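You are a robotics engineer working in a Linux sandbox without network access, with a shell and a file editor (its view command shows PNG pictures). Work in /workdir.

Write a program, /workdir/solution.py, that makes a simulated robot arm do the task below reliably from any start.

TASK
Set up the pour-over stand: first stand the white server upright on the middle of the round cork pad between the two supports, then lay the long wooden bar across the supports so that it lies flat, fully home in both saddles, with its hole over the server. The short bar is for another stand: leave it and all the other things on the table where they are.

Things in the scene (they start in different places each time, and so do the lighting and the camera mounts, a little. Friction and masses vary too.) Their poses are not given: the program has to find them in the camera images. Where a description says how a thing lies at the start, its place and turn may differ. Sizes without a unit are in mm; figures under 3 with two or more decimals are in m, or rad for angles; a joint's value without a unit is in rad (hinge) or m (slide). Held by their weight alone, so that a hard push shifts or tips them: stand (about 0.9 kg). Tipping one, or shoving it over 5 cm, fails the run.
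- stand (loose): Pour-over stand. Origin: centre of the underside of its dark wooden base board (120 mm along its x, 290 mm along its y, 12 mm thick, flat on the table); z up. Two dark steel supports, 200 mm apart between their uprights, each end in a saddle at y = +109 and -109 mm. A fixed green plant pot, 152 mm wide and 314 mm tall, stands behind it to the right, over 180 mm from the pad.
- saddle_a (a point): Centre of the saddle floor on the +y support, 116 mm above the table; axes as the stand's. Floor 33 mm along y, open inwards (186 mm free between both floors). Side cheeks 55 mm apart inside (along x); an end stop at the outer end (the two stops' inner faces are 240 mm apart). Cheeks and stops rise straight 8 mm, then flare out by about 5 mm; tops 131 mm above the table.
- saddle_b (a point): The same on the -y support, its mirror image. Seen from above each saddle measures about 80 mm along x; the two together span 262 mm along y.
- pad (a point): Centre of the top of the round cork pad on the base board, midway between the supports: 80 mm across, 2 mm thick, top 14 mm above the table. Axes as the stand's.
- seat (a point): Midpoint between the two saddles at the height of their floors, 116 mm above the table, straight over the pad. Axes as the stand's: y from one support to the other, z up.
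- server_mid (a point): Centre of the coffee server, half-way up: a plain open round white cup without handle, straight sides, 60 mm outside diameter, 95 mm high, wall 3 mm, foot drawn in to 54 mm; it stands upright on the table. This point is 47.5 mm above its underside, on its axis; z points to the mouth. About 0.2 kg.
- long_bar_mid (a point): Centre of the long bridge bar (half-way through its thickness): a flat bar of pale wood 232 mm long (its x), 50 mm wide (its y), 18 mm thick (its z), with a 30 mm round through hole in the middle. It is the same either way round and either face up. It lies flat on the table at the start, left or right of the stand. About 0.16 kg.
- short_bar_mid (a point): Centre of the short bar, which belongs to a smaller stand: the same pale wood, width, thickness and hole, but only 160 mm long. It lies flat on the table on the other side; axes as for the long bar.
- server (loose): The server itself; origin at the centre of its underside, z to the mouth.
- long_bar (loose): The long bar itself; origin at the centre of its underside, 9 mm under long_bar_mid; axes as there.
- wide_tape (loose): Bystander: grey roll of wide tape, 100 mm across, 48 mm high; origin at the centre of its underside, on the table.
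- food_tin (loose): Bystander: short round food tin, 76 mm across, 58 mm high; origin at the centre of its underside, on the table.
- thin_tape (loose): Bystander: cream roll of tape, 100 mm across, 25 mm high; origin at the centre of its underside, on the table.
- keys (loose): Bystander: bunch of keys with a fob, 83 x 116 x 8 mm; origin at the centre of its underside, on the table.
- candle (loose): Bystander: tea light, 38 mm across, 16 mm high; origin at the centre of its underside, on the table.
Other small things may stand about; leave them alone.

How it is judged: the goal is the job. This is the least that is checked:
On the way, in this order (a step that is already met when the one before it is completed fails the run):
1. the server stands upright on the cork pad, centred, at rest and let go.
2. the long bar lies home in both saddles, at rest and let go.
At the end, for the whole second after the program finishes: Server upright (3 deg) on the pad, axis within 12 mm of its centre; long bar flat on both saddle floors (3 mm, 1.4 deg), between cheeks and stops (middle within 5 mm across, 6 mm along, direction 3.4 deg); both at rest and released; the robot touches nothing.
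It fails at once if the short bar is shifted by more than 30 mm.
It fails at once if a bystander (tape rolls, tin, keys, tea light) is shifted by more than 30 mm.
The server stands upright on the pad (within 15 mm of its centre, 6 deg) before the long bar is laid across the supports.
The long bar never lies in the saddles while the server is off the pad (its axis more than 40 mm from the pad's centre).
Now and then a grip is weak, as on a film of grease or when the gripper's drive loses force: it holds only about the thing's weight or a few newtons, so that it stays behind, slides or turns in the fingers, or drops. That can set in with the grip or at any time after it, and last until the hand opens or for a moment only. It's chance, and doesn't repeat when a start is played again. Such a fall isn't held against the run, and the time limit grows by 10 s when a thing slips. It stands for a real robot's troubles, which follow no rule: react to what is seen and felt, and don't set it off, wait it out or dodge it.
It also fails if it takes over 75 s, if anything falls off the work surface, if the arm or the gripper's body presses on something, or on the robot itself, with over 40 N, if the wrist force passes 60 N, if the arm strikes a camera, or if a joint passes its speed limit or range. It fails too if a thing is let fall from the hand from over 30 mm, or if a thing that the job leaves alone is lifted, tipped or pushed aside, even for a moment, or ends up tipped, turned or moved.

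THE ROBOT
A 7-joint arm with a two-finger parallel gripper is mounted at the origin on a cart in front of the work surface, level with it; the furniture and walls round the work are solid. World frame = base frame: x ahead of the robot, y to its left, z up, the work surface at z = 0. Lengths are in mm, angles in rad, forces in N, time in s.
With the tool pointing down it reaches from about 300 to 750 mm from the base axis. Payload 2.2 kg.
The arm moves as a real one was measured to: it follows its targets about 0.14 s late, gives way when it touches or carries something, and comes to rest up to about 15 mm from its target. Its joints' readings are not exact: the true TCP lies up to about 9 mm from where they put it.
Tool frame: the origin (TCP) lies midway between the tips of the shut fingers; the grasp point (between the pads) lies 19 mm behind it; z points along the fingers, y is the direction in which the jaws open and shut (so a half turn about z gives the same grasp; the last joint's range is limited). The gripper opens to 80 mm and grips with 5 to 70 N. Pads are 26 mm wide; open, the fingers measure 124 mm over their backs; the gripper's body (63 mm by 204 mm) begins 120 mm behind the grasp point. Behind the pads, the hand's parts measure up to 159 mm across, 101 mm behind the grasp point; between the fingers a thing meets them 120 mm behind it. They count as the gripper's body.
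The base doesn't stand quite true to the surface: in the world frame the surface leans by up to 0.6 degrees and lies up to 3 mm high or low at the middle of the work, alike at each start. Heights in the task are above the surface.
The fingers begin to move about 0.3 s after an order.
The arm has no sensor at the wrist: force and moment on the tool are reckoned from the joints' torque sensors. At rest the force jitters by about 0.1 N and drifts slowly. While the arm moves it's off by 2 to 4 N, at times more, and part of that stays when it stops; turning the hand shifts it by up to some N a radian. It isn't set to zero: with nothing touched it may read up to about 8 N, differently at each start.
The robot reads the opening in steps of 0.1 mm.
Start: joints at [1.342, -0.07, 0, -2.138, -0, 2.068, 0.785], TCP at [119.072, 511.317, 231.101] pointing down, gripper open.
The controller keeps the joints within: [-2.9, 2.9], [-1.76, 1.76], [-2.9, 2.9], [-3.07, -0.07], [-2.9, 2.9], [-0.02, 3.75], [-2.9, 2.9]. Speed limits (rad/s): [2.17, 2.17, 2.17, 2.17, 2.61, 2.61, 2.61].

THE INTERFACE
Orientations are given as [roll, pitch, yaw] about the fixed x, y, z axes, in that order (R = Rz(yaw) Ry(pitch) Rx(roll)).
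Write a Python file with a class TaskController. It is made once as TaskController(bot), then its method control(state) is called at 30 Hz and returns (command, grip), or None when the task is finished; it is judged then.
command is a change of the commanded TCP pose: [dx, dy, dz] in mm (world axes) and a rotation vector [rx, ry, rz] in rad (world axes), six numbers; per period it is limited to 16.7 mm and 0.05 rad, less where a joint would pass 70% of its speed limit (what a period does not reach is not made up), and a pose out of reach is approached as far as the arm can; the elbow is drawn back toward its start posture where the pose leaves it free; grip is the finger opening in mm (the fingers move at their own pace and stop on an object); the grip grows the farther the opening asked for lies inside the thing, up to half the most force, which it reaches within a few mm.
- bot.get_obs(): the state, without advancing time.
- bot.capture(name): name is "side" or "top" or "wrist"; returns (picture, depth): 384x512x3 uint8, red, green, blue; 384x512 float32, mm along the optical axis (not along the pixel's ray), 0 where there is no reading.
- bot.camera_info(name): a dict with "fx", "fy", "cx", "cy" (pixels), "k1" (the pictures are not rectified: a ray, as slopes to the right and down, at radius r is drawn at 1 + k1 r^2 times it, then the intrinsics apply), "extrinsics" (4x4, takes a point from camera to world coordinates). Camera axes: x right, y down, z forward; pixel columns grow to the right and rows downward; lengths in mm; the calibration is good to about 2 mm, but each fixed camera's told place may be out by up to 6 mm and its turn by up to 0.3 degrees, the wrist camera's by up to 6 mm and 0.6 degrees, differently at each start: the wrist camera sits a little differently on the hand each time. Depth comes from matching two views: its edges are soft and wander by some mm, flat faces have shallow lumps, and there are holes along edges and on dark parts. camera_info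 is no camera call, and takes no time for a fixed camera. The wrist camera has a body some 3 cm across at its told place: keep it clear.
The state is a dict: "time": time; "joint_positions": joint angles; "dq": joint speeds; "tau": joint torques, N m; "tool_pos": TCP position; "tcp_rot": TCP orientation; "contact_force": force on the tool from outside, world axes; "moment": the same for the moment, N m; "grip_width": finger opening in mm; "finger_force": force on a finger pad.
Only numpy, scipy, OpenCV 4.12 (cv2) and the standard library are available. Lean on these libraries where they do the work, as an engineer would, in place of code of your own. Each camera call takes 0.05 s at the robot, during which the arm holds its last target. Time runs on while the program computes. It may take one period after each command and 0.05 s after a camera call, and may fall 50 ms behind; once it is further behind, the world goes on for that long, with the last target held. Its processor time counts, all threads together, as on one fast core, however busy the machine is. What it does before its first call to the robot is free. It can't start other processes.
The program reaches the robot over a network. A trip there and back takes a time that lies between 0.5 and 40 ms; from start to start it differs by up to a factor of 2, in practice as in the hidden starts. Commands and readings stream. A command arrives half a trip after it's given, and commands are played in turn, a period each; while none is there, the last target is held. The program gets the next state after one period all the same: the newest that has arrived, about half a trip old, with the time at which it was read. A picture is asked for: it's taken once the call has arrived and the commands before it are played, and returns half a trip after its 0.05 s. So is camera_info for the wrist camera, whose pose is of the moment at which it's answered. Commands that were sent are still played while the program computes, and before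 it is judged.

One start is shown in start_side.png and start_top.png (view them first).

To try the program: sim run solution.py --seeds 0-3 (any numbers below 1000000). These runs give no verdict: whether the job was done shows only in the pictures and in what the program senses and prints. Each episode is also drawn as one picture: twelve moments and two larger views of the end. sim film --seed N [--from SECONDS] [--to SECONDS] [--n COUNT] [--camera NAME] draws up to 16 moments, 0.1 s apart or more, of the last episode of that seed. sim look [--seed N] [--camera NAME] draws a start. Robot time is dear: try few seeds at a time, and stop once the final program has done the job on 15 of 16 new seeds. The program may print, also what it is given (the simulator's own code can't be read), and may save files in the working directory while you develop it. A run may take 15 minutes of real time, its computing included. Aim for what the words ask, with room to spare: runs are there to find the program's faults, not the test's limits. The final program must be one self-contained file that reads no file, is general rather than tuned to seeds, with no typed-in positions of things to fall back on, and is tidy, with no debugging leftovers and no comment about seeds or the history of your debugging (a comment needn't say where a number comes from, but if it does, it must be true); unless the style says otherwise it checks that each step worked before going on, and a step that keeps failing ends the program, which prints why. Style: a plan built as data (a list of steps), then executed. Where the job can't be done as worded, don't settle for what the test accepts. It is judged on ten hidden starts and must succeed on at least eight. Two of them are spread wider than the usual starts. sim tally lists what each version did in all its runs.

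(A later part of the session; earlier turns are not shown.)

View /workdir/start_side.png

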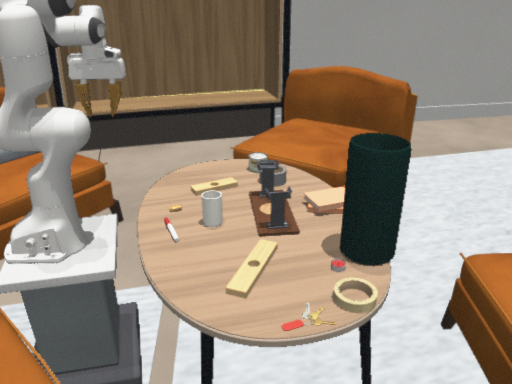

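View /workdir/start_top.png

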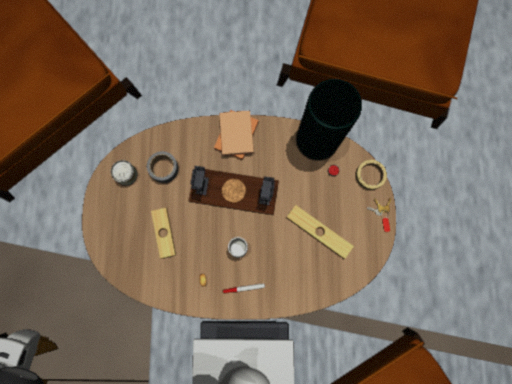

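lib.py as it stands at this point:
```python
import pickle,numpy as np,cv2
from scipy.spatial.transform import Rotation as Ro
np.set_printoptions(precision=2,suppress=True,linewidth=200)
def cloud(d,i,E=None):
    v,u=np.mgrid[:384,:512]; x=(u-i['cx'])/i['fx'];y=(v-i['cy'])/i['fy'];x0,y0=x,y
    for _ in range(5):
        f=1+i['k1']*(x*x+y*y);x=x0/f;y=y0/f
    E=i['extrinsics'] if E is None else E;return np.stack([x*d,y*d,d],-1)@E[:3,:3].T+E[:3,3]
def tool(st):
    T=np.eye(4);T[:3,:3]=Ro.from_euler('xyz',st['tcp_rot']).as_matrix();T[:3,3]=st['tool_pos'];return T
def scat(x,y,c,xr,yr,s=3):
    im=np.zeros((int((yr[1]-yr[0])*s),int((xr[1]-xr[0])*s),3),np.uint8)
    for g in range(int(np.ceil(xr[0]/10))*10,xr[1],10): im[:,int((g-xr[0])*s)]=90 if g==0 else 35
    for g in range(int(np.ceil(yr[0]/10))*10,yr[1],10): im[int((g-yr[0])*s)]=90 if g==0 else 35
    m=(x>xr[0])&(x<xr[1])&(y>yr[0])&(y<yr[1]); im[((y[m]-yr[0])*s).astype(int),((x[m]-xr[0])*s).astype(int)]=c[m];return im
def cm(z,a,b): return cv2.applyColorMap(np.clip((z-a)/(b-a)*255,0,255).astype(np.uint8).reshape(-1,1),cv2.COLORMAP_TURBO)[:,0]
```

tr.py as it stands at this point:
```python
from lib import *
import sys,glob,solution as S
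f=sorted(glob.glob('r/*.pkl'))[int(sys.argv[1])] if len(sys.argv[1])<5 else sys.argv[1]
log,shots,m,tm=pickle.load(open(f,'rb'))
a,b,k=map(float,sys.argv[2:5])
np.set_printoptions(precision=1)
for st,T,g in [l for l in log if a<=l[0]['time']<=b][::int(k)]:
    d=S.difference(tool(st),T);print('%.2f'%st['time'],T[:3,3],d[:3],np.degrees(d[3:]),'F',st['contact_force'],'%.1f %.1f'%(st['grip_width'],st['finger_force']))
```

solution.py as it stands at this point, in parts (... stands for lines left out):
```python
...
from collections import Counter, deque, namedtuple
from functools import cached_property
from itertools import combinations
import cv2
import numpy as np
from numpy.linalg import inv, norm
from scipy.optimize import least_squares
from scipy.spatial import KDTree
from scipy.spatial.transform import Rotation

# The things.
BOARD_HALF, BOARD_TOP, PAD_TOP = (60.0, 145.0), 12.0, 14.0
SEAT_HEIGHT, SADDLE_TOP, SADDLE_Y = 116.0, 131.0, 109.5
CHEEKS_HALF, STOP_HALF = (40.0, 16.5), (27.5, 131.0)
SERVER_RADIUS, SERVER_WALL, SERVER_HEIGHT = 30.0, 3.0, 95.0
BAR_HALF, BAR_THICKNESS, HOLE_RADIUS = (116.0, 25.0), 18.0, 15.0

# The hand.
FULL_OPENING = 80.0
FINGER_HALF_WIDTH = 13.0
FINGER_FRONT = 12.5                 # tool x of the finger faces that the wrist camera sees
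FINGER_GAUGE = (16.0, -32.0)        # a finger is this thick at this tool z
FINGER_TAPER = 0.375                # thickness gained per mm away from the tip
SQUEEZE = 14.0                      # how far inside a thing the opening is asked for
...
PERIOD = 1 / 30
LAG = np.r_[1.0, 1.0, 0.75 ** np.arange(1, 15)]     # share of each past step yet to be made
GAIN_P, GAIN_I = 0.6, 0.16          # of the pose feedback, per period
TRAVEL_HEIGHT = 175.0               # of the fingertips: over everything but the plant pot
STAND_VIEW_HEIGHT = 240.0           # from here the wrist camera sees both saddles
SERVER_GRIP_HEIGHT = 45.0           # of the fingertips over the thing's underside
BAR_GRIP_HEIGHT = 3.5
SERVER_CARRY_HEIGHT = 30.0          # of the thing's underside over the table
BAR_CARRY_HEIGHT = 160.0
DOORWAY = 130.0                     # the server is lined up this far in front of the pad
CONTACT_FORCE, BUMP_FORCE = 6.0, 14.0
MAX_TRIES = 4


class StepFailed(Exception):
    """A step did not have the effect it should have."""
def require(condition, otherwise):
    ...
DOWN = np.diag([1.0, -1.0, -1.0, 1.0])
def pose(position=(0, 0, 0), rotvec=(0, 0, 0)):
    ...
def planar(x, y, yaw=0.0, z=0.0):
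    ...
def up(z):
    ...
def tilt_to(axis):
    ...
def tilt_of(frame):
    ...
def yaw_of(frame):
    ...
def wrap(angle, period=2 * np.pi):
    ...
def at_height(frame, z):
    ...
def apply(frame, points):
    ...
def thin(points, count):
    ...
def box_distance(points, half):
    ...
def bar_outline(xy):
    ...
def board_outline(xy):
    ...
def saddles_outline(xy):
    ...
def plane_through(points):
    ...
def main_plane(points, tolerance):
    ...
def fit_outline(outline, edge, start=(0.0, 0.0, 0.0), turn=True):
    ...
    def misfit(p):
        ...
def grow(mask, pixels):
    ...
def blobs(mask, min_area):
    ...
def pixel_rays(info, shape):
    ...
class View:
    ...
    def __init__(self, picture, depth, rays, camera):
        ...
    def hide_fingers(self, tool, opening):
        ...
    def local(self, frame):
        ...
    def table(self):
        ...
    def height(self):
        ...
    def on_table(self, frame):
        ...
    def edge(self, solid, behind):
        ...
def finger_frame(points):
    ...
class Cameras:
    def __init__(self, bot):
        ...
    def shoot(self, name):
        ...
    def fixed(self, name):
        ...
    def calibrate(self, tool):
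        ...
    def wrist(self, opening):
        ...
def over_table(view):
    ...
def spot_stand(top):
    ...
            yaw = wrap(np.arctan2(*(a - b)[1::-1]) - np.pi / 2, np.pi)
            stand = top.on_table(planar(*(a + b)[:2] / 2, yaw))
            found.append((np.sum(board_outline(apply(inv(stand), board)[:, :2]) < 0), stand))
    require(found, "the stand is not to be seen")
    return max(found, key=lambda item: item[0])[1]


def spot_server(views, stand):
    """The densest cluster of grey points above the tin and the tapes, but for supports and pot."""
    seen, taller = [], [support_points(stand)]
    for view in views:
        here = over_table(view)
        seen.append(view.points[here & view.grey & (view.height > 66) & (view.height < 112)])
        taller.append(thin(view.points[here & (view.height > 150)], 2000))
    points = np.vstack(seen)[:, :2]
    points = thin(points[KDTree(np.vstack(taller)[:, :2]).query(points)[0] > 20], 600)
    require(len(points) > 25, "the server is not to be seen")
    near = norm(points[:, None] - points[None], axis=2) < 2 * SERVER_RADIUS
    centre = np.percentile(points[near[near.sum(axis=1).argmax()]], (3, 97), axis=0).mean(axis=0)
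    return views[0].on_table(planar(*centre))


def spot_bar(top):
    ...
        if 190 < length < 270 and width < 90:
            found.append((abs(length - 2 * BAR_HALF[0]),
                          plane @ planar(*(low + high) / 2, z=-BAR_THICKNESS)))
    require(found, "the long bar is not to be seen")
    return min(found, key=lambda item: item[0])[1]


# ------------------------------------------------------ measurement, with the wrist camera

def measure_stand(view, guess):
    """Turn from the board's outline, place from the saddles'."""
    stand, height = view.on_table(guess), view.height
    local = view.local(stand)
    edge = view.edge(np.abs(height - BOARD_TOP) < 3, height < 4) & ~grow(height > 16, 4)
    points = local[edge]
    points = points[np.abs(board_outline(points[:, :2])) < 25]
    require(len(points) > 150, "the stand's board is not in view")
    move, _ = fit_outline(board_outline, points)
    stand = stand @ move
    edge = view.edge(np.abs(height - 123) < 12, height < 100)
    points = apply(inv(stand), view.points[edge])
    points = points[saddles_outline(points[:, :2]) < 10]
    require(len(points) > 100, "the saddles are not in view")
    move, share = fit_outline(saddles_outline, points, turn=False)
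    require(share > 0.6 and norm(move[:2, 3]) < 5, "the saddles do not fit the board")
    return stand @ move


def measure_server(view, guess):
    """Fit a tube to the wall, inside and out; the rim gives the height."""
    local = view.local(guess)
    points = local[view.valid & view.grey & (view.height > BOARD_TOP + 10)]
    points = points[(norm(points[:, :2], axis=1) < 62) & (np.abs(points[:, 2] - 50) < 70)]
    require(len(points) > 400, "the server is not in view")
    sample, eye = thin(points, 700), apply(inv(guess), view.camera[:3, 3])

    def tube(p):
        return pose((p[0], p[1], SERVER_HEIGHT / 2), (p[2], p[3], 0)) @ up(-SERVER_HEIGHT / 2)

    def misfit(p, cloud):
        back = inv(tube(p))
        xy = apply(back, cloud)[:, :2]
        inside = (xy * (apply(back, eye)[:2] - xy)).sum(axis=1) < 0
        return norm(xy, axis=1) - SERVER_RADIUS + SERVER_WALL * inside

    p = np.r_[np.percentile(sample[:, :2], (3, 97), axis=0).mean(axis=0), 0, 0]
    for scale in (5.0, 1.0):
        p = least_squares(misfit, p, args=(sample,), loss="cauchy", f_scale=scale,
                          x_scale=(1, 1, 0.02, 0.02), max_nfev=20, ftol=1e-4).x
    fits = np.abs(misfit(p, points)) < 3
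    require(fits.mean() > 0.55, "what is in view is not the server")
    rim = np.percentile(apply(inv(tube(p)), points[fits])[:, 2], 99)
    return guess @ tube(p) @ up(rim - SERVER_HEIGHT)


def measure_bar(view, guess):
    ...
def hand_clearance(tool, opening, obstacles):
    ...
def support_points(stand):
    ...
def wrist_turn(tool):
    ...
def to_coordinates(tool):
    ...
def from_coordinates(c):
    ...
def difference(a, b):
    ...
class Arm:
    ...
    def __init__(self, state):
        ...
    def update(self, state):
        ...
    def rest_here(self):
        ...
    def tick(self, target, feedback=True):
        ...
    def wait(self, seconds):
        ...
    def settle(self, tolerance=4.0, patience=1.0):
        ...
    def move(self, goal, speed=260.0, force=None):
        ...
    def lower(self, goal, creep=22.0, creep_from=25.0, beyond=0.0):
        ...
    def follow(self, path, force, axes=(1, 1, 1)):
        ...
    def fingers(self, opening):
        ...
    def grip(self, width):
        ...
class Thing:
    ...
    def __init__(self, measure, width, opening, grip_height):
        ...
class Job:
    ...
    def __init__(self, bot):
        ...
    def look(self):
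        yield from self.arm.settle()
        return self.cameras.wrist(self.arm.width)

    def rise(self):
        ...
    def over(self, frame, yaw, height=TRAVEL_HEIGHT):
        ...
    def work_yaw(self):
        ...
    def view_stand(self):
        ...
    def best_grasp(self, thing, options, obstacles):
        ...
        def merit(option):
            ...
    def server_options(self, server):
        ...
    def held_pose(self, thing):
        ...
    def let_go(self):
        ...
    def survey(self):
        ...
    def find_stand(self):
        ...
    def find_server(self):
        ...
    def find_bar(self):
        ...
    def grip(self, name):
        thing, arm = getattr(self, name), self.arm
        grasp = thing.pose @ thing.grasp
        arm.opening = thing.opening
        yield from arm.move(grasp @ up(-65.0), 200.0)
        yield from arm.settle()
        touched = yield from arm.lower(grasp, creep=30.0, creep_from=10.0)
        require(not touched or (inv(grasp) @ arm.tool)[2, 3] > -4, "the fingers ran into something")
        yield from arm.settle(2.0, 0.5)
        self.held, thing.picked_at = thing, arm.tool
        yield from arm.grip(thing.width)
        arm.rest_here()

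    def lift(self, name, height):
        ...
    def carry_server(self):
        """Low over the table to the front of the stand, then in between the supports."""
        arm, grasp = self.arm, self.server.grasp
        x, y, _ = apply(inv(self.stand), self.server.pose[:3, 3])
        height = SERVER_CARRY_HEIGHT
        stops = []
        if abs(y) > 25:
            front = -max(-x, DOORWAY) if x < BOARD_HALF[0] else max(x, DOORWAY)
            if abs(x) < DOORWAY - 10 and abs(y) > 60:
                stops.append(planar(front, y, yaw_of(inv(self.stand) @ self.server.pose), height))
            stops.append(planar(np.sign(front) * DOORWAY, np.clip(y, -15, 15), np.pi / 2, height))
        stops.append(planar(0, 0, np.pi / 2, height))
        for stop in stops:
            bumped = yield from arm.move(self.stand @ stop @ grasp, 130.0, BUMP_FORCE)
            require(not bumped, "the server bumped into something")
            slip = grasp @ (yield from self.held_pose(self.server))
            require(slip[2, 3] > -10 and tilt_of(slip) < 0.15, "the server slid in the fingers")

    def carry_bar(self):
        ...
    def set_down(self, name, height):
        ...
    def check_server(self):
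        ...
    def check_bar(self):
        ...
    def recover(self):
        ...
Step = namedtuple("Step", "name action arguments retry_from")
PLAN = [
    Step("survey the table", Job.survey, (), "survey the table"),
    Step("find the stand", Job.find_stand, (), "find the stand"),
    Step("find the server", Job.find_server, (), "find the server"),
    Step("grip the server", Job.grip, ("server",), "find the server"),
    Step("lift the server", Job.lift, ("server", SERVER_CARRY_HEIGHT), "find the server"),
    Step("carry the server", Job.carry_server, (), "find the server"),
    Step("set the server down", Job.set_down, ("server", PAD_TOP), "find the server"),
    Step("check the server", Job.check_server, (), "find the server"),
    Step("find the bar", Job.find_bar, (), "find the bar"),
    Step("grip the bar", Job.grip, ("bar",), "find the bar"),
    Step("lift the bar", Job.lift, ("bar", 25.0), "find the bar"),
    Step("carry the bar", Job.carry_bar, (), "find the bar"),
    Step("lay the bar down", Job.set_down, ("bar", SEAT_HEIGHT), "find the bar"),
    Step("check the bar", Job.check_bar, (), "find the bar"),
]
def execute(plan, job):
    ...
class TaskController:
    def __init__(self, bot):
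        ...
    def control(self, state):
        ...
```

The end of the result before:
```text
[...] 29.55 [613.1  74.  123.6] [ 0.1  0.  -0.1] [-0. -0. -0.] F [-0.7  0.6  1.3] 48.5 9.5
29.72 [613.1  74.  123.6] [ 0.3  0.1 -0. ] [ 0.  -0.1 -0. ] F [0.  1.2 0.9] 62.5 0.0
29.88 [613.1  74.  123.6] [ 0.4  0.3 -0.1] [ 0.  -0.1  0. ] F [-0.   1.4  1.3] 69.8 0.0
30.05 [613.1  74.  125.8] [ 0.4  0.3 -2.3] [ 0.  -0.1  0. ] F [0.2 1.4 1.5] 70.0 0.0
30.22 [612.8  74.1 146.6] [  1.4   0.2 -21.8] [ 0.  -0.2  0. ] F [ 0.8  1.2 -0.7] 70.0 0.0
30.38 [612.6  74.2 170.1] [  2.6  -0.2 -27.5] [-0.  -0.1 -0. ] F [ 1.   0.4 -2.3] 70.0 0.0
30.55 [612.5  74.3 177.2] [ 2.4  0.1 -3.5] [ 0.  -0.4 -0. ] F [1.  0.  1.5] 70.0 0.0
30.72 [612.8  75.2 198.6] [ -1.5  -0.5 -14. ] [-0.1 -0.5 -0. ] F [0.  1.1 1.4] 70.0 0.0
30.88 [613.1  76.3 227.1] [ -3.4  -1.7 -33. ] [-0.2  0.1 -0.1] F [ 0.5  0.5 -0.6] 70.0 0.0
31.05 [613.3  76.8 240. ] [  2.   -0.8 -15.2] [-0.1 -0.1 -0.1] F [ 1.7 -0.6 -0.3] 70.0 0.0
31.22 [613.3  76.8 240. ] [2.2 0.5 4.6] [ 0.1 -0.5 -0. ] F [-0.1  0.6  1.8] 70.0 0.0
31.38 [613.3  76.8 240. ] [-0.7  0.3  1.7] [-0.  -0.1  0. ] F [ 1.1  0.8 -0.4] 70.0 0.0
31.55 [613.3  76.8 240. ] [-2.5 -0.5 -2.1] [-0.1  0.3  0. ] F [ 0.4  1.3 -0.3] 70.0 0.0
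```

```bash
cd /workdir; cat >> lib.py <<'E'
import solution as S, glob
def views(f):
    log,shots,m,tm=pickle.load(open(f,'rb'));out=[];rays={}
    for n,im,d,i,st in shots:
        if n not in rays: rays[n]=S.pixel_rays(i,d.shape)
        if n=='wrist':
            T=i['extrinsics']@S.inv(m);v=S.View(im,d,rays[n],T@tm);v.hide_fingers(T,st['grip_width']);v.tool=T
        else: v=S.View(im,d,rays[n],i['extrinsics'])
        v.im=im;v.st=st;v.name=n;out.append(v)
    return out
E
cat > an5.py <<'E'
from lib import *
import sys
ims=[]
for f in sorted(glob.glob('r/*.pkl'))[int(sys.argv[1]):]:
    V=views(f);g=S.spot_stand(V[1]);print(f)
    for v in V[3:]:
        if v.name!='wrist' or v.tool[2,3]<225: continue
        s=S.measure_stand(v,g);L=v.local(s);h=v.height
        e=v.edge(abs(h-12)<3,h<4)&~S.grow(h>16,4);p=L[e];p=p[abs(S.board_outline(p[:,:2]))<25];mv,sh=S.fit_outline(S.board_outline,p)
        e2=v.edge(abs(h-123)<12,h<100);p2=L[e2];p2=p2[S.saddles_outline(p2[:,:2])<10];m2,sh2=S.fit_outline(S.saddles_outline,p2)
        pad=L[v.valid&v.wood&(h>9)&(h<18)&(np.hypot(L[...,0],L[...,1])<50)]
        print('%.1f'%v.st['time'],'seat',(s@S.up(116))[:3,3],'yaw %.2f'%np.degrees(S.yaw_of(s)),'tilt',np.degrees(S.tilt_to(s[:3,2]))[:2],'board',mv[:2,3],'sadyaw %.2f'%np.degrees(S.yaw_of(m2)),'sh %.2f %.2f'%(sh,sh2),'pad',np.percentile(pad[:,:2],(1,99),axis=0).mean(0) if len(pad) else 0,'q',v.st['joint_positions'])
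        pp=np.vstack([p,p2]);ims.append(scat(pp[:,0],pp[:,1],cm(pp[:,2],100,135)|60,(-70,70),(-155,155),2))
cv2.imwrite('m.png',np.hstack(ims[-7:]))
E
python3 an5.py 0
```

View /workdir/m.png

```text
r/1799219360907605502.pkl
3.4 seat [615.18  80.02 120.29] yaw 15.13 tilt [-0.27 -0.32] board [2.   0.33] sadyaw -0.23 sh 1.00 0.86 pad [ 2.04 -0.36] q [ 0.49  0.28 -0.36 -1.7   0.1   1.95 -0.99]
17.2 seat [616.02  79.73 120.25] yaw 15.17 tilt [-0.34 -0.34] board [ 1.21 -0.23] sadyaw -0.20 sh 1.00 0.84 pad [2.42 9.21] q [ 0.16  0.21 -0.03 -1.75  0.    1.97 -0.92]
32.2 seat [616.82  79.41 120.21] yaw 15.20 tilt [-0.33 -0.32] board [0.48 1.06] sadyaw 0.19 sh 1.00 0.79 pad [-2.39  0.37] q [ 0.17  0.2  -0.05 -1.75  0.01  1.96 -0.93]
32.7 seat [616.97  79.49 120.25] yaw 15.08 tilt [-0.34 -0.35] board [0.48 0.11] sadyaw 0.11 sh 1.00 0.78 pad [0.34 0.22] q [ 0.17  0.2  -0.05 -1.76  0.01  1.96 -0.93]
43.4 seat [615.62  79.49 120.23] yaw 15.13 tilt [-0.34 -0.33] board [1.61 0.32] sadyaw -0.21 sh 1.00 0.73 pad [-1.89 -2.92] q [ 0.14  0.21 -0.02 -1.75  0.    1.96 -0.92]
r/1799219501056894395.pkl
3.3 seat [592.99  65.6  120.74] yaw -14.27 tilt [-0.03 -0.25] board [-0.59  0.33] sadyaw 0.08 sh 1.00 0.88 pad [-0.43  0.21] q [ 0.49  0.16 -0.4  -1.84  0.08  1.99 -0.47]
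17.3 seat [592.5   65.07 120.96] yaw -14.45 tilt [-0.14 -0.3 ] board [-0.01  0.27] sadyaw -0.29 sh 1.00 0.83 pad [ 0.1  15.99] q [ 0.11  0.14  0.   -1.86 -0.    1.99 -0.43]
33.5 seat [591.46  65.22 120.97] yaw -14.35 tilt [-0.14 -0.33] board [1.34 0.11] sadyaw 0.63 sh 1.00 0.73 pad [ 1.35 -2.21] q [ 0.07  0.14  0.04 -1.87 -0.01  2.   -0.42]
r/1799219501086788146.pkl
3.3 seat [615.36  78.54 121.27] yaw 2.63 tilt [-0.19 -0.39] board [-1.99 -0.78] sadyaw 0.42 sh 1.00 0.87 pad [-1.58 -0.29] q [ 0.49  0.22 -0.39 -1.77  0.1   1.97 -0.77]
16.1 seat [612.34  77.51 121.56] yaw 2.49 tilt [-0.33 -0.46] board [ 1.57 -0.78] sadyaw -0.12 sh 1.00 0.85 pad [ 1.38 10.63] q [ 0.15  0.21 -0.03 -1.76  0.    1.97 -0.7 ]
31.7 seat [613.89  77.47 121.45] yaw 2.52 tilt [-0.36 -0.45] board [ 0.02 -0.3 ] sadyaw 0.42 sh 1.00 0.75 pad [ 2.   -7.13] q [ 0.08  0.2   0.05 -1.77 -0.01  1.97 -0.7 ]
```

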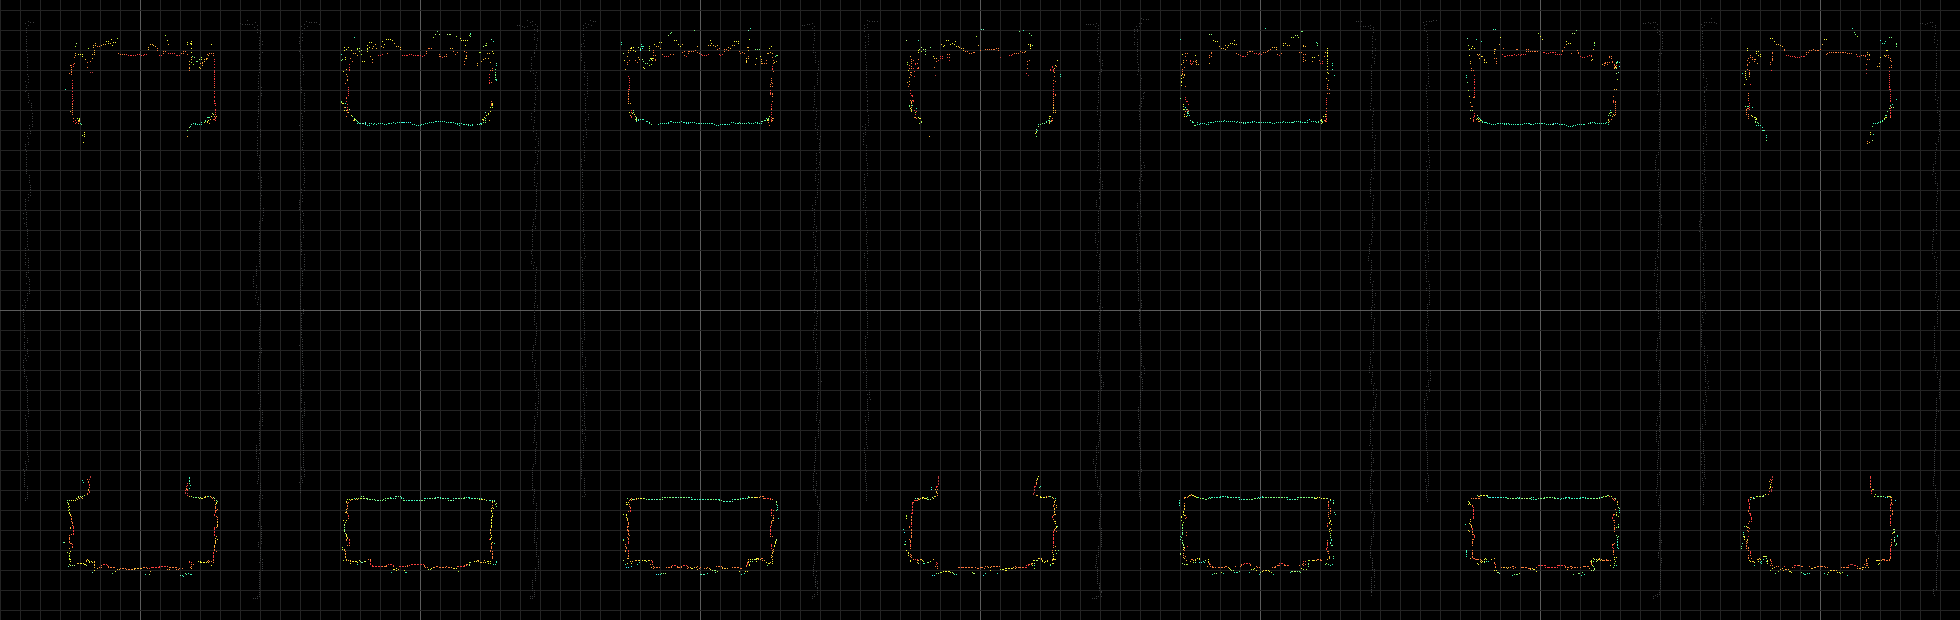

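```bash
cd /workdir; python3 - <<'E'
s=open('solution.py').read()
s=s.replace("CHEEKS_HALF, STOP_HALF = (40.0, 16.5), (27.5, 131.0)","CHEEKS_HALF, STOP_HALF = (37.0, 16.5), (27.5, 130.0)      # as the depth pictures show them")
s=s.replace('''    """Turn from the board's outline, place from the saddles'."""''','''    """The board's long edges give the turn and the place across, the saddles the place along."""''')
s=s.replace('''"the saddles do not fit the board")
    return stand @ move''','''"the saddles do not fit the board")
    return stand @ planar(0, move[1, 3])''')
s=s.replace("DOORWAY = 130.0                     # the server is lined up this far in front of the pad","LANE, DOORWAY = 135.0, 100.0        # from the pad: where the server passes a support, and lines up")
a=s.index("        height = SERVER_CARRY_HEIGHT");b=s.index("        for stop in stops")
s=s[:a]+'''        side, height = (-1 if x < BOARD_HALF[0] else 1), SERVER_CARRY_HEIGHT
        stops = [planar(0, 0, np.pi / 2, height)]
        if np.hypot(x, y) > BOARD_HALF[0]:
            stops.insert(0, planar(side * DOORWAY, 0, np.pi / 2, height))
        if abs(y) > 50 and side * x < LANE - 15:
            stops.insert(0, planar(side * LANE, y, yaw_of(inv(self.stand) @ self.server.pose), height))
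'''+s[b:]
s=s.replace("        yield from self.arm.settle()\n        return self.cameras.wrist","        yield from self.arm.settle(patience=0.0)\n        return self.cameras.wrist")
s=s.replace("        yield from arm.settle()\n        touched","        yield from arm.settle(6.0)\n        touched")
s=s.replace("        yield from arm.settle(2.0, 0.5)\n","        yield from arm.settle(3.0, 0.4)\n")
open('solution.py','w').write(s)
E
python3 an5.py 0 | cut -c1-130; cat solution.py devtail.py > dev.py; sim run dev.py --seeds 4-11
```

```text
r/1799219360907605502.pkl
3.4 seat [617.1   80.6  120.29] yaw 15.13 tilt [-0.27 -0.32] board [0.   0.27] sadyaw -0.11 sh 1.00 0.94 pad [ 0.04 -0.42] q [ 0.4
17.2 seat [617.13  80.28 120.25] yaw 15.17 tilt [-0.34 -0.34] board [ 0.   -0.48] sadyaw -0.08 sh 1.00 0.91 pad [1.76 8.91] q [ 0.
32.2 seat [617.22  79.74 120.21] yaw 15.20 tilt [-0.33 -0.32] board [0.   0.85] sadyaw -0.14 sh 1.00 0.87 pad [-2.7   0.16] q [ 0.
32.7 seat [617.41  79.7  120.26] yaw 15.08 tilt [-0.34 -0.35] board [-0.    0.02] sadyaw 0.08 sh 1.00 0.83 pad [-0.13  0.13] q [ 0
43.4 seat [617.18  79.88 120.24] yaw 15.13 tilt [-0.34 -0.33] board [-0.    0.35] sadyaw 0.03 sh 1.00 0.85 pad [-1.59 -2.9 ] q [ 0
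r/1799219501056894395.pkl
3.3 seat [592.5   66.03 120.74] yaw -14.27 tilt [-0.03 -0.25] board [-0.    0.03] sadyaw -0.02 sh 1.00 0.91 pad [ 0.16 -0.09] q [ 
17.3 seat [592.54  65.28 120.96] yaw -14.45 tilt [-0.14 -0.3 ] board [0.   0.05] sadyaw 0.10 sh 1.00 0.90 pad [ 0.11 15.78] q [ 0.
33.5 seat [592.72  64.73 120.97] yaw -14.35 tilt [-0.14 -0.33] board [0.   0.27] sadyaw -0.03 sh 1.00 0.84 pad [ 0.07 -1.42] q [ 0
r/1799219501086788146.pkl
3.3 seat [613.37  78.45 121.26] yaw 2.63 tilt [-0.19 -0.39] board [-0.   -0.78] sadyaw -0.10 sh 1.00 0.93 pad [ 0.4  -0.29] q [ 0.
16.1 seat [613.89  77.76 121.57] yaw 2.49 tilt [-0.33 -0.46] board [-0.   -0.97] sadyaw 0.07 sh 1.00 0.95 pad [-0.13  9.39] q [ 0.
31.7 seat [613.93  77.28 121.46] yaw 2.52 tilt [-0.36 -0.45] board [-0.  -0.1] sadyaw -0.13 sh 1.00 0.84 pad [ 1.97 -6.93] q [ 0.0
seed 4: ran (33.03 s, 0.14 s of it while the program computed)
  peaks (forces smoothed over 0.04 s; joint_speed as a share of its limit): {'wrist_N': 7.42, 'joint_speed': 0.6}
  printed:
    9.4 lift server [3.  0.3 3.2] [ 0.14 -0.74  0.  ]
    13.0 set server [2.8 0.4 2.4] [ 0.18 -0.61 -0.  ]
    14.3 touch False [-0.7  1.4 -1.7]
    17.0 server [-0.8 -2.4 -1.2] 0.46
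    23.5 lift bar [-3.1  0.2  0.7] [ 0.57  0.09 -0.21]
    26.7 set bar [-3.1  0.2  0.7] [ 0.57  0.11 -0.19]
    29.2 touch False [ 0.2 -0.4  0.4]
    31.6 bar [-0.8 -1.7  0.2] [ 0.03 -0.01 -0.14]
    31.6 The stand is set up.
    31.6 r/1799219605688522893.pkl
seed 5: ran (34.54 s, 0.23 s of it while the program computed)
  peaks (forces smoothed over 0.04 s; joint_speed as a share of its limit): {'wrist_N': 7.01, 'joint_speed': 0.43}
  printed:
    9.2 lift server [0.2 0.4 3.2] [ 0.35  0.08 -0.  ]
    13.7 set server [0.1 0.3 3.1] [ 0.19  0.08 -0.  ]
    14.8 touch True [-1.3  0.9  1. ]
    17.4 server [ 0.1 -1.8 -1. ] 1.05
    24.8 lift bar [ 3.3 -0.   1.1] [ 0.09 -0.01  0.17]
    28.5 set bar [3.3 0.1 1. ] [0.12 0.01 0.12]
    30.7 touch True [ 0.2 -0.5  0.4]
    33.1 bar [-0.5 -1.4  0.2] [ 0.09 -0.01 -0.12]
    33.1 The stand is set up.
    33.1 r/1799219605550340244.pkl
seed 6: ran (31.57 s, 0.17 s of it while the program computed)
  peaks (forces smoothed over 0.04 s; joint_speed as a share of its limit): {'wrist_N': 7.65, 'joint_speed': 0.55}
  printed:
    8.7 lift server [ 1.2 -0.7  2.6] [-0.53 -0.11 -0.  ]
    11.4 set server [ 1.3 -1.   2.6] [-0.81 -0.16  0.  ]
    12.5 touch True [-0.1  1.1  0.2]
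    15.1 server [-0.1 -1.2 -1.9] 0.47
    21.9 lift bar [-3.  -0.1  0.3] [-0.1   0.51 -0.01]
    25.3 set bar [-2.9 -0.   0.3] [-0.09  0.5   0.05]
    27.7 touch False [ 0.2 -0.6 -0.5]
    30.1 bar [-0.9 -1.6 -0.4] [-0.12  0.02 -0.1 ]
    30.1 The stand is set up.
    30.1 r/1799219605632568703.pkl
seed 7: ran (32.47 s, 0.19 s of it while the program computed)
  peaks (forces smoothed over 0.04 s; joint_speed as a share of its limit): {'wrist_N': 7.14, 'joint_speed': 0.61}
  printed:
    9.3 lift server [1.5 0.2 2.5] [-0.03 -0.18 -0.  ]
    12.3 set server [1.7 0.3 2.5] [ 0.08 -0.29  0.  ]
    13.5 touch True [-0.5  1.3 -0.2]
    16.1 server [ 0.3 -1.4 -1.6] 1.38
    23.1 lift bar [-3.2  0.1 -1.1] [0.04 0.37 0.17]
    26.5 set bar [-3.   0.2 -1. ] [-0.06  0.35  0.08]
    28.7 touch True [ 1.  -0.3 -0.5]
    31.0 bar [-0.8 -0.5 -0.4] [-0.  -0.  -0.1]
    31.0 The stand is set up.
    31.0 r/1799219605703760064.pkl
seed 8: ran (31.07 s, 0.16 s of it while the program computed)
  peaks (forces smoothed over 0.04 s; joint_speed as a share of its limit): {'wrist_N': 7.16, 'joint_speed': 0.55}
  printed:
    8.7 lift server [ 2.9 -0.1  2.6] [-0.2  -0.55  0.  ]
    11.3 set server [ 3.  -0.2  2.6] [-0.32 -0.58  0.  ]
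    12.4 touch True [-0.2  1.4  0.9]
    15.0 server [-1.8 -1.8 -1.2] 0.7
    21.8 lift bar [-1.   0.2  0.7] [ 0.18  0.34 -0.  ]
    25.0 set bar [-0.9  0.2  0.6] [ 0.23  0.35 -0.  ]
    27.3 touch True [-0.  -0.4  0.2]
    29.6 bar [-0.8 -0.6  0. ] [-0.06  0.   -0.02]
    29.6 The stand is set up.
    29.6 r/1799219637093240486.pkl
seed 9: ran (34.75 s, 0.2 s of it while the program computed)
  peaks (forces smoothed over 0.04 s; joint_speed as a share of its limit): {'wrist_N': 6.72, 'joint_speed': 0.52}
  printed:
    9.3 lift server [0.2 0.1 1.8] [ 0.06 -0.19  0.  ]
    13.9 set server [0.3 0.2 1.8] [ 0.15 -0.23  0.  ]
    15.1 touch True [0.1 1.  0.7]
    17.7 server [-0.7  0.8 -1.3] 0.65
    25.1 lift bar [-0.8  0.1  2.3] [ 0.19 -0.06  0.1 ]
    28.6 set bar [-0.6  0.1  2.2] [ 0.08 -0.08  0.12]
    30.9 touch True [ 0.  -0.2  0. ]
    33.3 bar [-0.5 -0.5 -0. ] [ 0.07 -0.02 -0.1 ]
    33.3 The stand is set up.
    33.3 r/1799219638468654359.pkl
seed 10: ran (32.93 s, 0.16 s of it while the program computed)
  peaks (forces smoothed over 0.04 s; joint_speed as a share of its limit): {'wrist_N': 6.64, 'joint_speed': 0.64}
  printed:
    9.2 lift server [ 4.2 -0.   1.3] [-0.12 -0.68  0.  ]
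    11.8 set server [ 4.2 -0.2  1.3] [-0.24 -0.76 -0.  ]
    13.0 touch False [-0.6  1.6 -0.7]
    15.7 server [-0.6 -0.7 -1.2] 0.74
    22.8 lift bar [-4.3  0.1  0.4] [0.21 0.2  0.09]
    26.6 set bar [-4.1  0.2  0.4] [ 0.22  0.21 -0.  ]
    29.1 touch False [ 0.  -0.7 -0.1]
    31.5 bar [-1.  -1.6 -0. ] [ 0.1  -0.   -0.03]
    31.5 The stand is set up.
    31.5 r/1799219641011413188.pkl
seed 11: ran (32.73 s, 0.15 s of it while the program computed)
  peaks (forces smoothed over 0.04 s; joint_speed as a share of its limit): {'wrist_N': 7.53, 'joint_speed': 0.71}
  printed:
    8.9 lift server [1.2 0.3 2.2] [ 0.09 -0.73 -0.  ]
    12.2 set server [ 1.8  0.  -0.1] [-0.04 -1.2  -0.  ]
    13.2 touch True [-0.1  1.7  0. ]
    15.8 server [-1.2 -1.5 -1.7] 0.75
    22.9 lift bar [-4.4  0.1 -0.2] [0.09 0.22 0.08]
    26.4 set bar [-4.2  0.2 -0.2] [0.03 0.19 0.14]
    28.9 touch False [ 0.3 -0.6 -0.5]
    31.3 bar [-0.5 -1.5 -0.3] [ 0.    0.03 -0.2 ]
    31.3 The stand is set up.
    31.3 r/1799219642895393406.pkl
seed 4 drawn, picture: /workdir/pics/film_36_4.png
seed 5 drawn, picture: /workdir/pics/film_36_5.png
seed 6 drawn, picture: /workdir/pics/film_36_6.png
seed 7 drawn, picture: /workdir/pics/film_36_7.png
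seed 8 drawn, picture: /workdir/pics/film_36_8.png
seed 9 drawn, picture: /workdir/pics/film_36_9.png
seed 10 drawn, picture: /workdir/pics/film_36_10.png
seed 11 drawn, picture: /workdir/pics/film_36_11.png
8 run
```

```bash
cd /workdir; cat > an6.py <<'E'
from lib import *
import sys
for f in sorted(glob.glob('r/*.pkl'))[int(sys.argv[1]):]:
    log,shots,m,tm=pickle.load(open(f,'rb'));q=np.array([l[0]['joint_positions'] for l in log]);dq=np.array([l[0]['dq'] for l in log])
    ff=np.array([l[0]['finger_force'] for l in log]);op=np.array([l[2] for l in log]);t=np.array([l[0]['time'] for l in log])
    V=views(f);out=''
    ks=[k for k in range(1,len(op)) if op[k]<40 and op[k-1]>40]
    k=ks[0];v=[v for v in V if v.st['time']<=t[k]][-1];T=log[k-1][1];b=S.measure_bar(v,T@S.inv(S.up(3.5)@S.DOWN))
    print(f[-10:],'q7',q[:,6].min().round(2),q[:,6].max().round(2),'dq',abs(dq).max(0),'err@close',(S.inv(T)@tool(log[k+14][0]))[:3,3],'bar-table',(S.inv(v.table)@b)[2,3].round(1),'look pos',(S.inv(v.tool)@b)[:3,3],'weak',t[(op<50)&(np.roll(op,25)<50)&(ff<30)][:5])
E
python3 an6.py 3; python3 tr.py -1 28 30 2
```

View /workdir/pics/film_36_5.png

```text
340244.pkl q7 -1.53 0.79 dq [0.51 0.76 0.49 0.93 0.37 0.65 0.99] err@close [-1.56  2.68  0.7 ] bar-table -0.0 look pos [-10.25  -3.59 167.91] weak []
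568703.pkl q7 -0.66 0.79 dq [0.56 0.84 0.5  1.19 0.42 0.64 1.05] err@close [3.54 1.31 0.55] bar-table -0.2 look pos [-11.97   4.74 169.71] weak []
522893.pkl q7 -0.76 0.79 dq [0.57 0.99 0.48 1.31 0.42 0.63 1.1 ] err@close [3.22 2.16 0.41] bar-table -0.1 look pos [  1.97   3.11 162.29] weak [10.25 10.28 10.32 10.35 10.38]
760064.pkl q7 -0.61 0.92 dq [0.59 0.93 0.49 1.32 0.44 0.58 1.53] err@close [ 3.38 -0.41 -0.82] bar-table -0.1 look pos [ -1.52  -1.94 166.64] weak []
240486.pkl q7 -0.95 0.79 dq [0.48 0.91 0.54 1.19 0.45 0.7  1.2 ] err@close [2.44 2.04 0.72] bar-table -0.1 look pos [ -2.21   8.98 167.47] weak []
654359.pkl q7 -1.04 0.79 dq [0.6  0.97 0.52 1.12 0.51 0.76 1.21] err@close [ 0.1  -0.14  2.27] bar-table -0.1 look pos [ -2.51  10.18 168.45] weak []
413188.pkl q7 -0.8 1.02 dq [0.57 1.06 0.51 1.39 0.54 0.6  1.62] err@close [ 3.24 -0.65  0.14] bar-table -0.1 look pos [ -0.21   2.41 167.  ] weak []
393406.pkl q7 -0.61 1.42 dq [0.58 0.87 0.59 0.81 0.45 0.66 1.84] err@close [ 2.58 -1.83 -0.24] bar-table -0.1 look pos [  4.87  -2.85 166.48] weak [9.22 9.25 9.28]
28.01 [553.  -47.2 132.5] [0.2 0.1 3. ] [0. 0. 0.] F [-2.   1.2 -1.6] 46.2 35.9
28.07 [553.  -47.2 131.1] [0.3 0.  3.2] [0. 0. 0.] F [-1.7  1.6 -0.9] 46.2 35.9
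28.14 [553.  -47.2 129.6] [0.3 0.  3.5] [0. 0. 0.] F [-1.2  0.9 -0.1] 46.2 35.9
28.21 [553.  -47.2 128.1] [0.2 0.  3.8] [ 0. -0.  0.] F [-2.4  1.6 -0.8] 46.2 35.9
28.27 [553.  -47.2 126.7] [0.1 0.  4. ] [ 0. -0.  0.] F [-1.8  0.3 -0.3] 46.2 35.9
28.34 [553.  -47.2 125.2] [-0.   0.1  4.1] [ 0. -0.  0.] F [-1.6  1.9 -0.4] 46.2 35.9
28.41 [553.  -47.2 123.7] [-0.1  0.1  4. ] [ 0. -0.  0.] F [-3.2  1.7 -1.4] 46.2 35.9
28.48 [553.  -47.2 122.3] [-0.2  0.2  3.8] [ 0. -0.  0.] F [-3.3  2.1 -1.2] 46.2 35.9
28.54 [553.  -47.2 120.8] [-0.2  0.2  3.6] [ 0. -0.  0.] F [-2.9  1.9 -1.6] 46.2 35.9
28.61 [553.  -47.2 119.3] [0.  0.2 4. ] [ 0. -0.  0.] F [-3.9  2.   2.6] 46.3 35.9
28.68 [553.  -47.2 117.9] [0.5 0.1 5.6] [ 0.  -0.1  0. ] F [-2.9  1.7  0.5] 46.2 35.9
28.74 [553.  -47.2 117.8] [0.6 0.1 5.7] [ 0.1 -0.1  0. ] F [-3.   1.6  2.2] 46.2 35.9
28.81 [553.  -47.2 117.8] [0.6 0.1 5.6] [ 0.1 -0.1 -0. ] F [-3.1  1.4  3.3] 46.2 35.9
28.88 [553.  -47.2 117.8] [0.7 0.1 5.6] [ 0.1 -0.2 -0. ] F [-3.2  1.   4.4] 46.3 35.9
28.94 [553.  -47.2 117.8] [0.8 0.2 5.5] [ 0.1 -0.2 -0. ] F [-3.9  0.8  5.6] 46.3 35.9
29.01 [553.  -47.2 117.8] [0.9 0.2 5.5] [ 0.1 -0.2 -0. ] F [-4.   0.3  5.8] 46.3 35.9
29.07 [553.  -47.2 117.8] [0.9 0.2 5.5] [ 0.1 -0.2 -0. ] F [-4.   0.1  5.7] 46.3 35.9
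29.14 [553.  -47.2 117.8] [0.9 0.2 5.5] [ 0.1 -0.2 -0. ] F [-4.2  0.1  5.8] 46.3 35.9
29.21 [553.  -47.2 117.8] [1.  0.2 5.5] [ 0.2 -0.2 -0. ] F [-4.4  0.6  6.1] 47.2 21.5
29.27 [553.  -47.2 117.8] [1.  0.2 5.2] [ 0.2 -0.2 -0. ] F [-3.2  0.2  1.3] 51.8 0.0
29.34 [553.  -47.2 117.8] [0.9 0.3 3.2] [ 0.2 -0.2 -0. ] F [-2.6  0.7  1.5] 57.9 0.0
29.41 [553.  -47.2 117.8] [0.5 0.5 0.5] [ 0.2 -0.2  0. ] F [-1.5 -0.3 -0.1] 64.4 0.0
29.48 [553.  -47.2 117.8] [ 0.2  0.7 -1.8] [ 0.2 -0.1  0. ] F [-1.6  0.4  0.9] 68.6 0.0
29.54 [553.  -47.2 117.8] [ 0.1  0.8 -3.4] [ 0.2 -0.   0. ] F [-1.  -0.1  0.5] 69.7 0.0
29.61 [553.  -47.2 117.8] [ 0.1  0.8 -4.2] [0.2 0.  0. ] F [-2.   0.1  0. ] 69.9 0.0
29.68 [553.  -47.2 117.8] [ 0.1  0.8 -4.4] [0.2 0.  0. ] F [-2.1 -0.2  0.1] 70.0 0.0
29.74 [553.  -47.2 120. ] [ 0.1  0.8 -6.6] [0.2 0.  0. ] F [-1.8  0.1  0.1] 70.0 0.0
29.81 [553.  -47.2 126.2] [  0.2   0.8 -12.8] [0.2 0.  0. ] F [-1.6  0.1 -0. ] 70.0 0.0
29.88 [552.9 -47.1 135.4] [  0.6   0.7 -21.7] [ 0.2 -0.   0. ] F [-1.8  0.3 -1. ] 70.0 0.0
29.94 [552.9 -47.1 146.4] [  1.6   0.7 -30.1] [ 0.2 -0.1  0. ] F [-2.2  0.4 -1.5] 70.0 0.0
```

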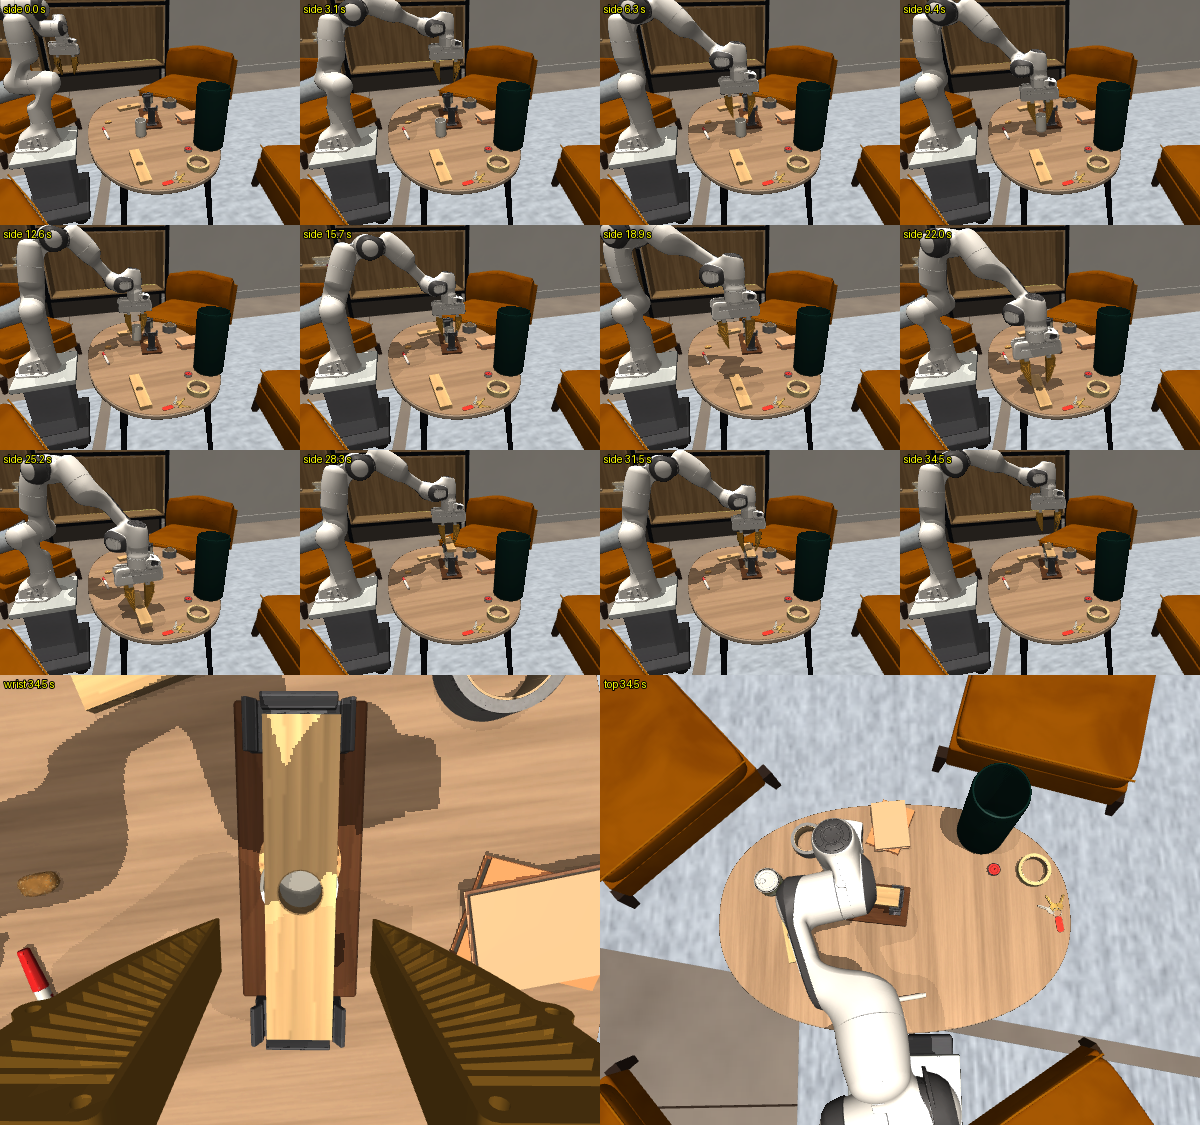

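```bash
cd /workdir; python3 - <<'E'
s=open('solution.py').read()

# perception
a=s.index('def spot_server');b=s.index('# ------------------------------------------------------ measurement')
s=s[:a]+'''def spot_tall(views):
    """Points on whatever stands higher than the stand."""
    return np.vstack([thin(v.points[over_table(v) & (v.height > 150)], 1000) for v in views])


def spot_server(views, obstacles):
    """The densest cluster of grey points above the tin and the tapes that is on no obstacle."""
    points = np.vstack([v.points[over_table(v) & v.grey & (v.height > 66) & (v.height < 112)]
                        for v in views])[:, :2]
    points = thin(points[KDTree(obstacles[:, :2]).query(points)[0] > 20], 600)
    require(len(points) > 25, "no upright server is to be seen")
    near = norm(points[:, None] - points[None], axis=2) < 2 * SERVER_RADIUS
    centre = np.percentile(points[near[near.sum(axis=1).argmax()]], (3, 97), axis=0).mean(axis=0)
    return views[0].on_table(planar(*centre))


def raised_wood(view, stand):
    """Pale wood that stands proud of the table and is no part of the stand's base."""
    x, y, _ = cv2.split(view.local(stand))
    base = (np.abs(x) < BOARD_HALF[0] + 4) & (np.abs(y) < BOARD_HALF[1] + 4)
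    return view.valid & view.wood & (view.height > np.where(base, PAD_TOP + 2.5, 8))


def spot_bar(view, stand):
    """The raised strip of pale wood that has the long bar's size."""
    raised = raised_wood(view, stand) & (view.height < 220)
    raised = cv2.morphologyEx(raised.astype(np.uint8), cv2.MORPH_OPEN, np.ones((3, 3), np.uint8))
    found = []
    for blob in blobs(grow(raised, 2), 400):
        points = thin(view.points[blob & (raised > 0)], 3000)
        plane = plane_through(points)
        low, high = np.percentile(apply(inv(plane), points)[:, :2], (1, 99), axis=0)
        length, width = high - low
        if 190 < length < 270 and width < 90:
            found.append((abs(length - 2 * BAR_HALF[0]),
                          plane @ planar(*(low + high) / 2, z=-BAR_THICKNESS)))
    require(found, "the long bar is not to be seen")
    return min(found, key=lambda item: item[0])[1]


'''+s[b:]

a=s.index('def measure_stand');b=s.index('def measure_server')
s=s[:a]+'''def measure_board(view, guess):
    """The stand by its board's outline, whose long edges fix the turn and the place across."""
    stand, height = view.on_table(guess), view.height
    edge = view.edge(np.abs(height - BOARD_TOP) < 3, height < 4) & ~grow(height > 16, 4)
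    points = apply(inv(stand), view.points[edge])
    points = points[np.abs(board_outline(points[:, :2])) < 25]
    require(min(np.sum(points[:, 0] > 30), np.sum(points[:, 0] < -30)) > 40,
            "the stand's board is not in view")
    move, share = fit_outline(board_outline, points)
    require(share > 0.6, "what is in view is not the stand's board")
    return stand @ move


def measure_stand(view, guess):
    """The stand by its board, with the place along it taken from the saddles."""
    stand = measure_board(view, guess)
    edge = view.edge(np.abs(view.height - 123) < 12, view.height < 100)
    points = apply(inv(stand), view.points[edge])
    points = points[saddles_outline(points[:, :2]) < 10]
    require(len(points) > 100, "the saddles are not in view")
    move, share = fit_outline(saddles_outline, points, turn=False)
    require(share > 0.5 and abs(move[0, 3]) < 5, "the saddles do not fit the board")
    return stand @ planar(0, move[1, 3])


'''+s[b:]
open('solution.py','w').write(s)
E
cat > an7.py <<'E'
from lib import *
import sys
for f in sorted(glob.glob('r/*.pkl'))[int(sys.argv[1]):]:
    V=views(f);g=S.spot_stand(V[1]);L=[v for v in V[3:] if v.tool[2,3]>225]
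    s=S.measure_stand(L[1],g);s2=S.measure_stand(L[-1],g)
    h=[v for v in V[3:] if 150<v.tool[2,3]<180 and v.st['grip_width']<52][-1]
    b=S.measure_board(h,s);d=S.inv(s@S.up(116))@b@S.up(116);d2=S.inv(s@S.up(116))@s2@S.up(116)
    bar=S.inv(s2@S.up(116))@S.measure_bar(L[-1],s2@S.planar(0,0,np.pi/2,116))
    print(d[:3,3],np.degrees(S.difference(d,np.eye(4))[3:]),'|',d2[:3,3],bar[:3,3])
E
python3 an7.py 1
```

```text
[ 0.14 53.74 -0.14] [-0.04 -0.02  0.07] | [ 0.31 -0.49  0.01] [ 1.05 -0.73 -0.09]
Traceback (most recent call last):
  File "/workdir/an7.py", line 7, in <module>
    b=S.measure_board(h,s);d=S.inv(s@S.up(116))@b@S.up(116);d2=S.inv(s@S.up(116))@s2@S.up(116)
  File "/workdir/solution.py", line 372, in measure_board
    require(min(np.sum(points[:, 0] > 30), np.sum(points[:, 0] < -30)) > 40,
    ~~~~~~~^^^^^^^^^^^^^^^^^^^^^^^^^^^^^^^^^^^^^^^^^^^^^^^^^^^^^^^^^^^^^^^^^
  File "/workdir/solution.py", line 56, in require
    raise StepFailed(otherwise)
solution.StepFailed: the stand's board is not in view
```

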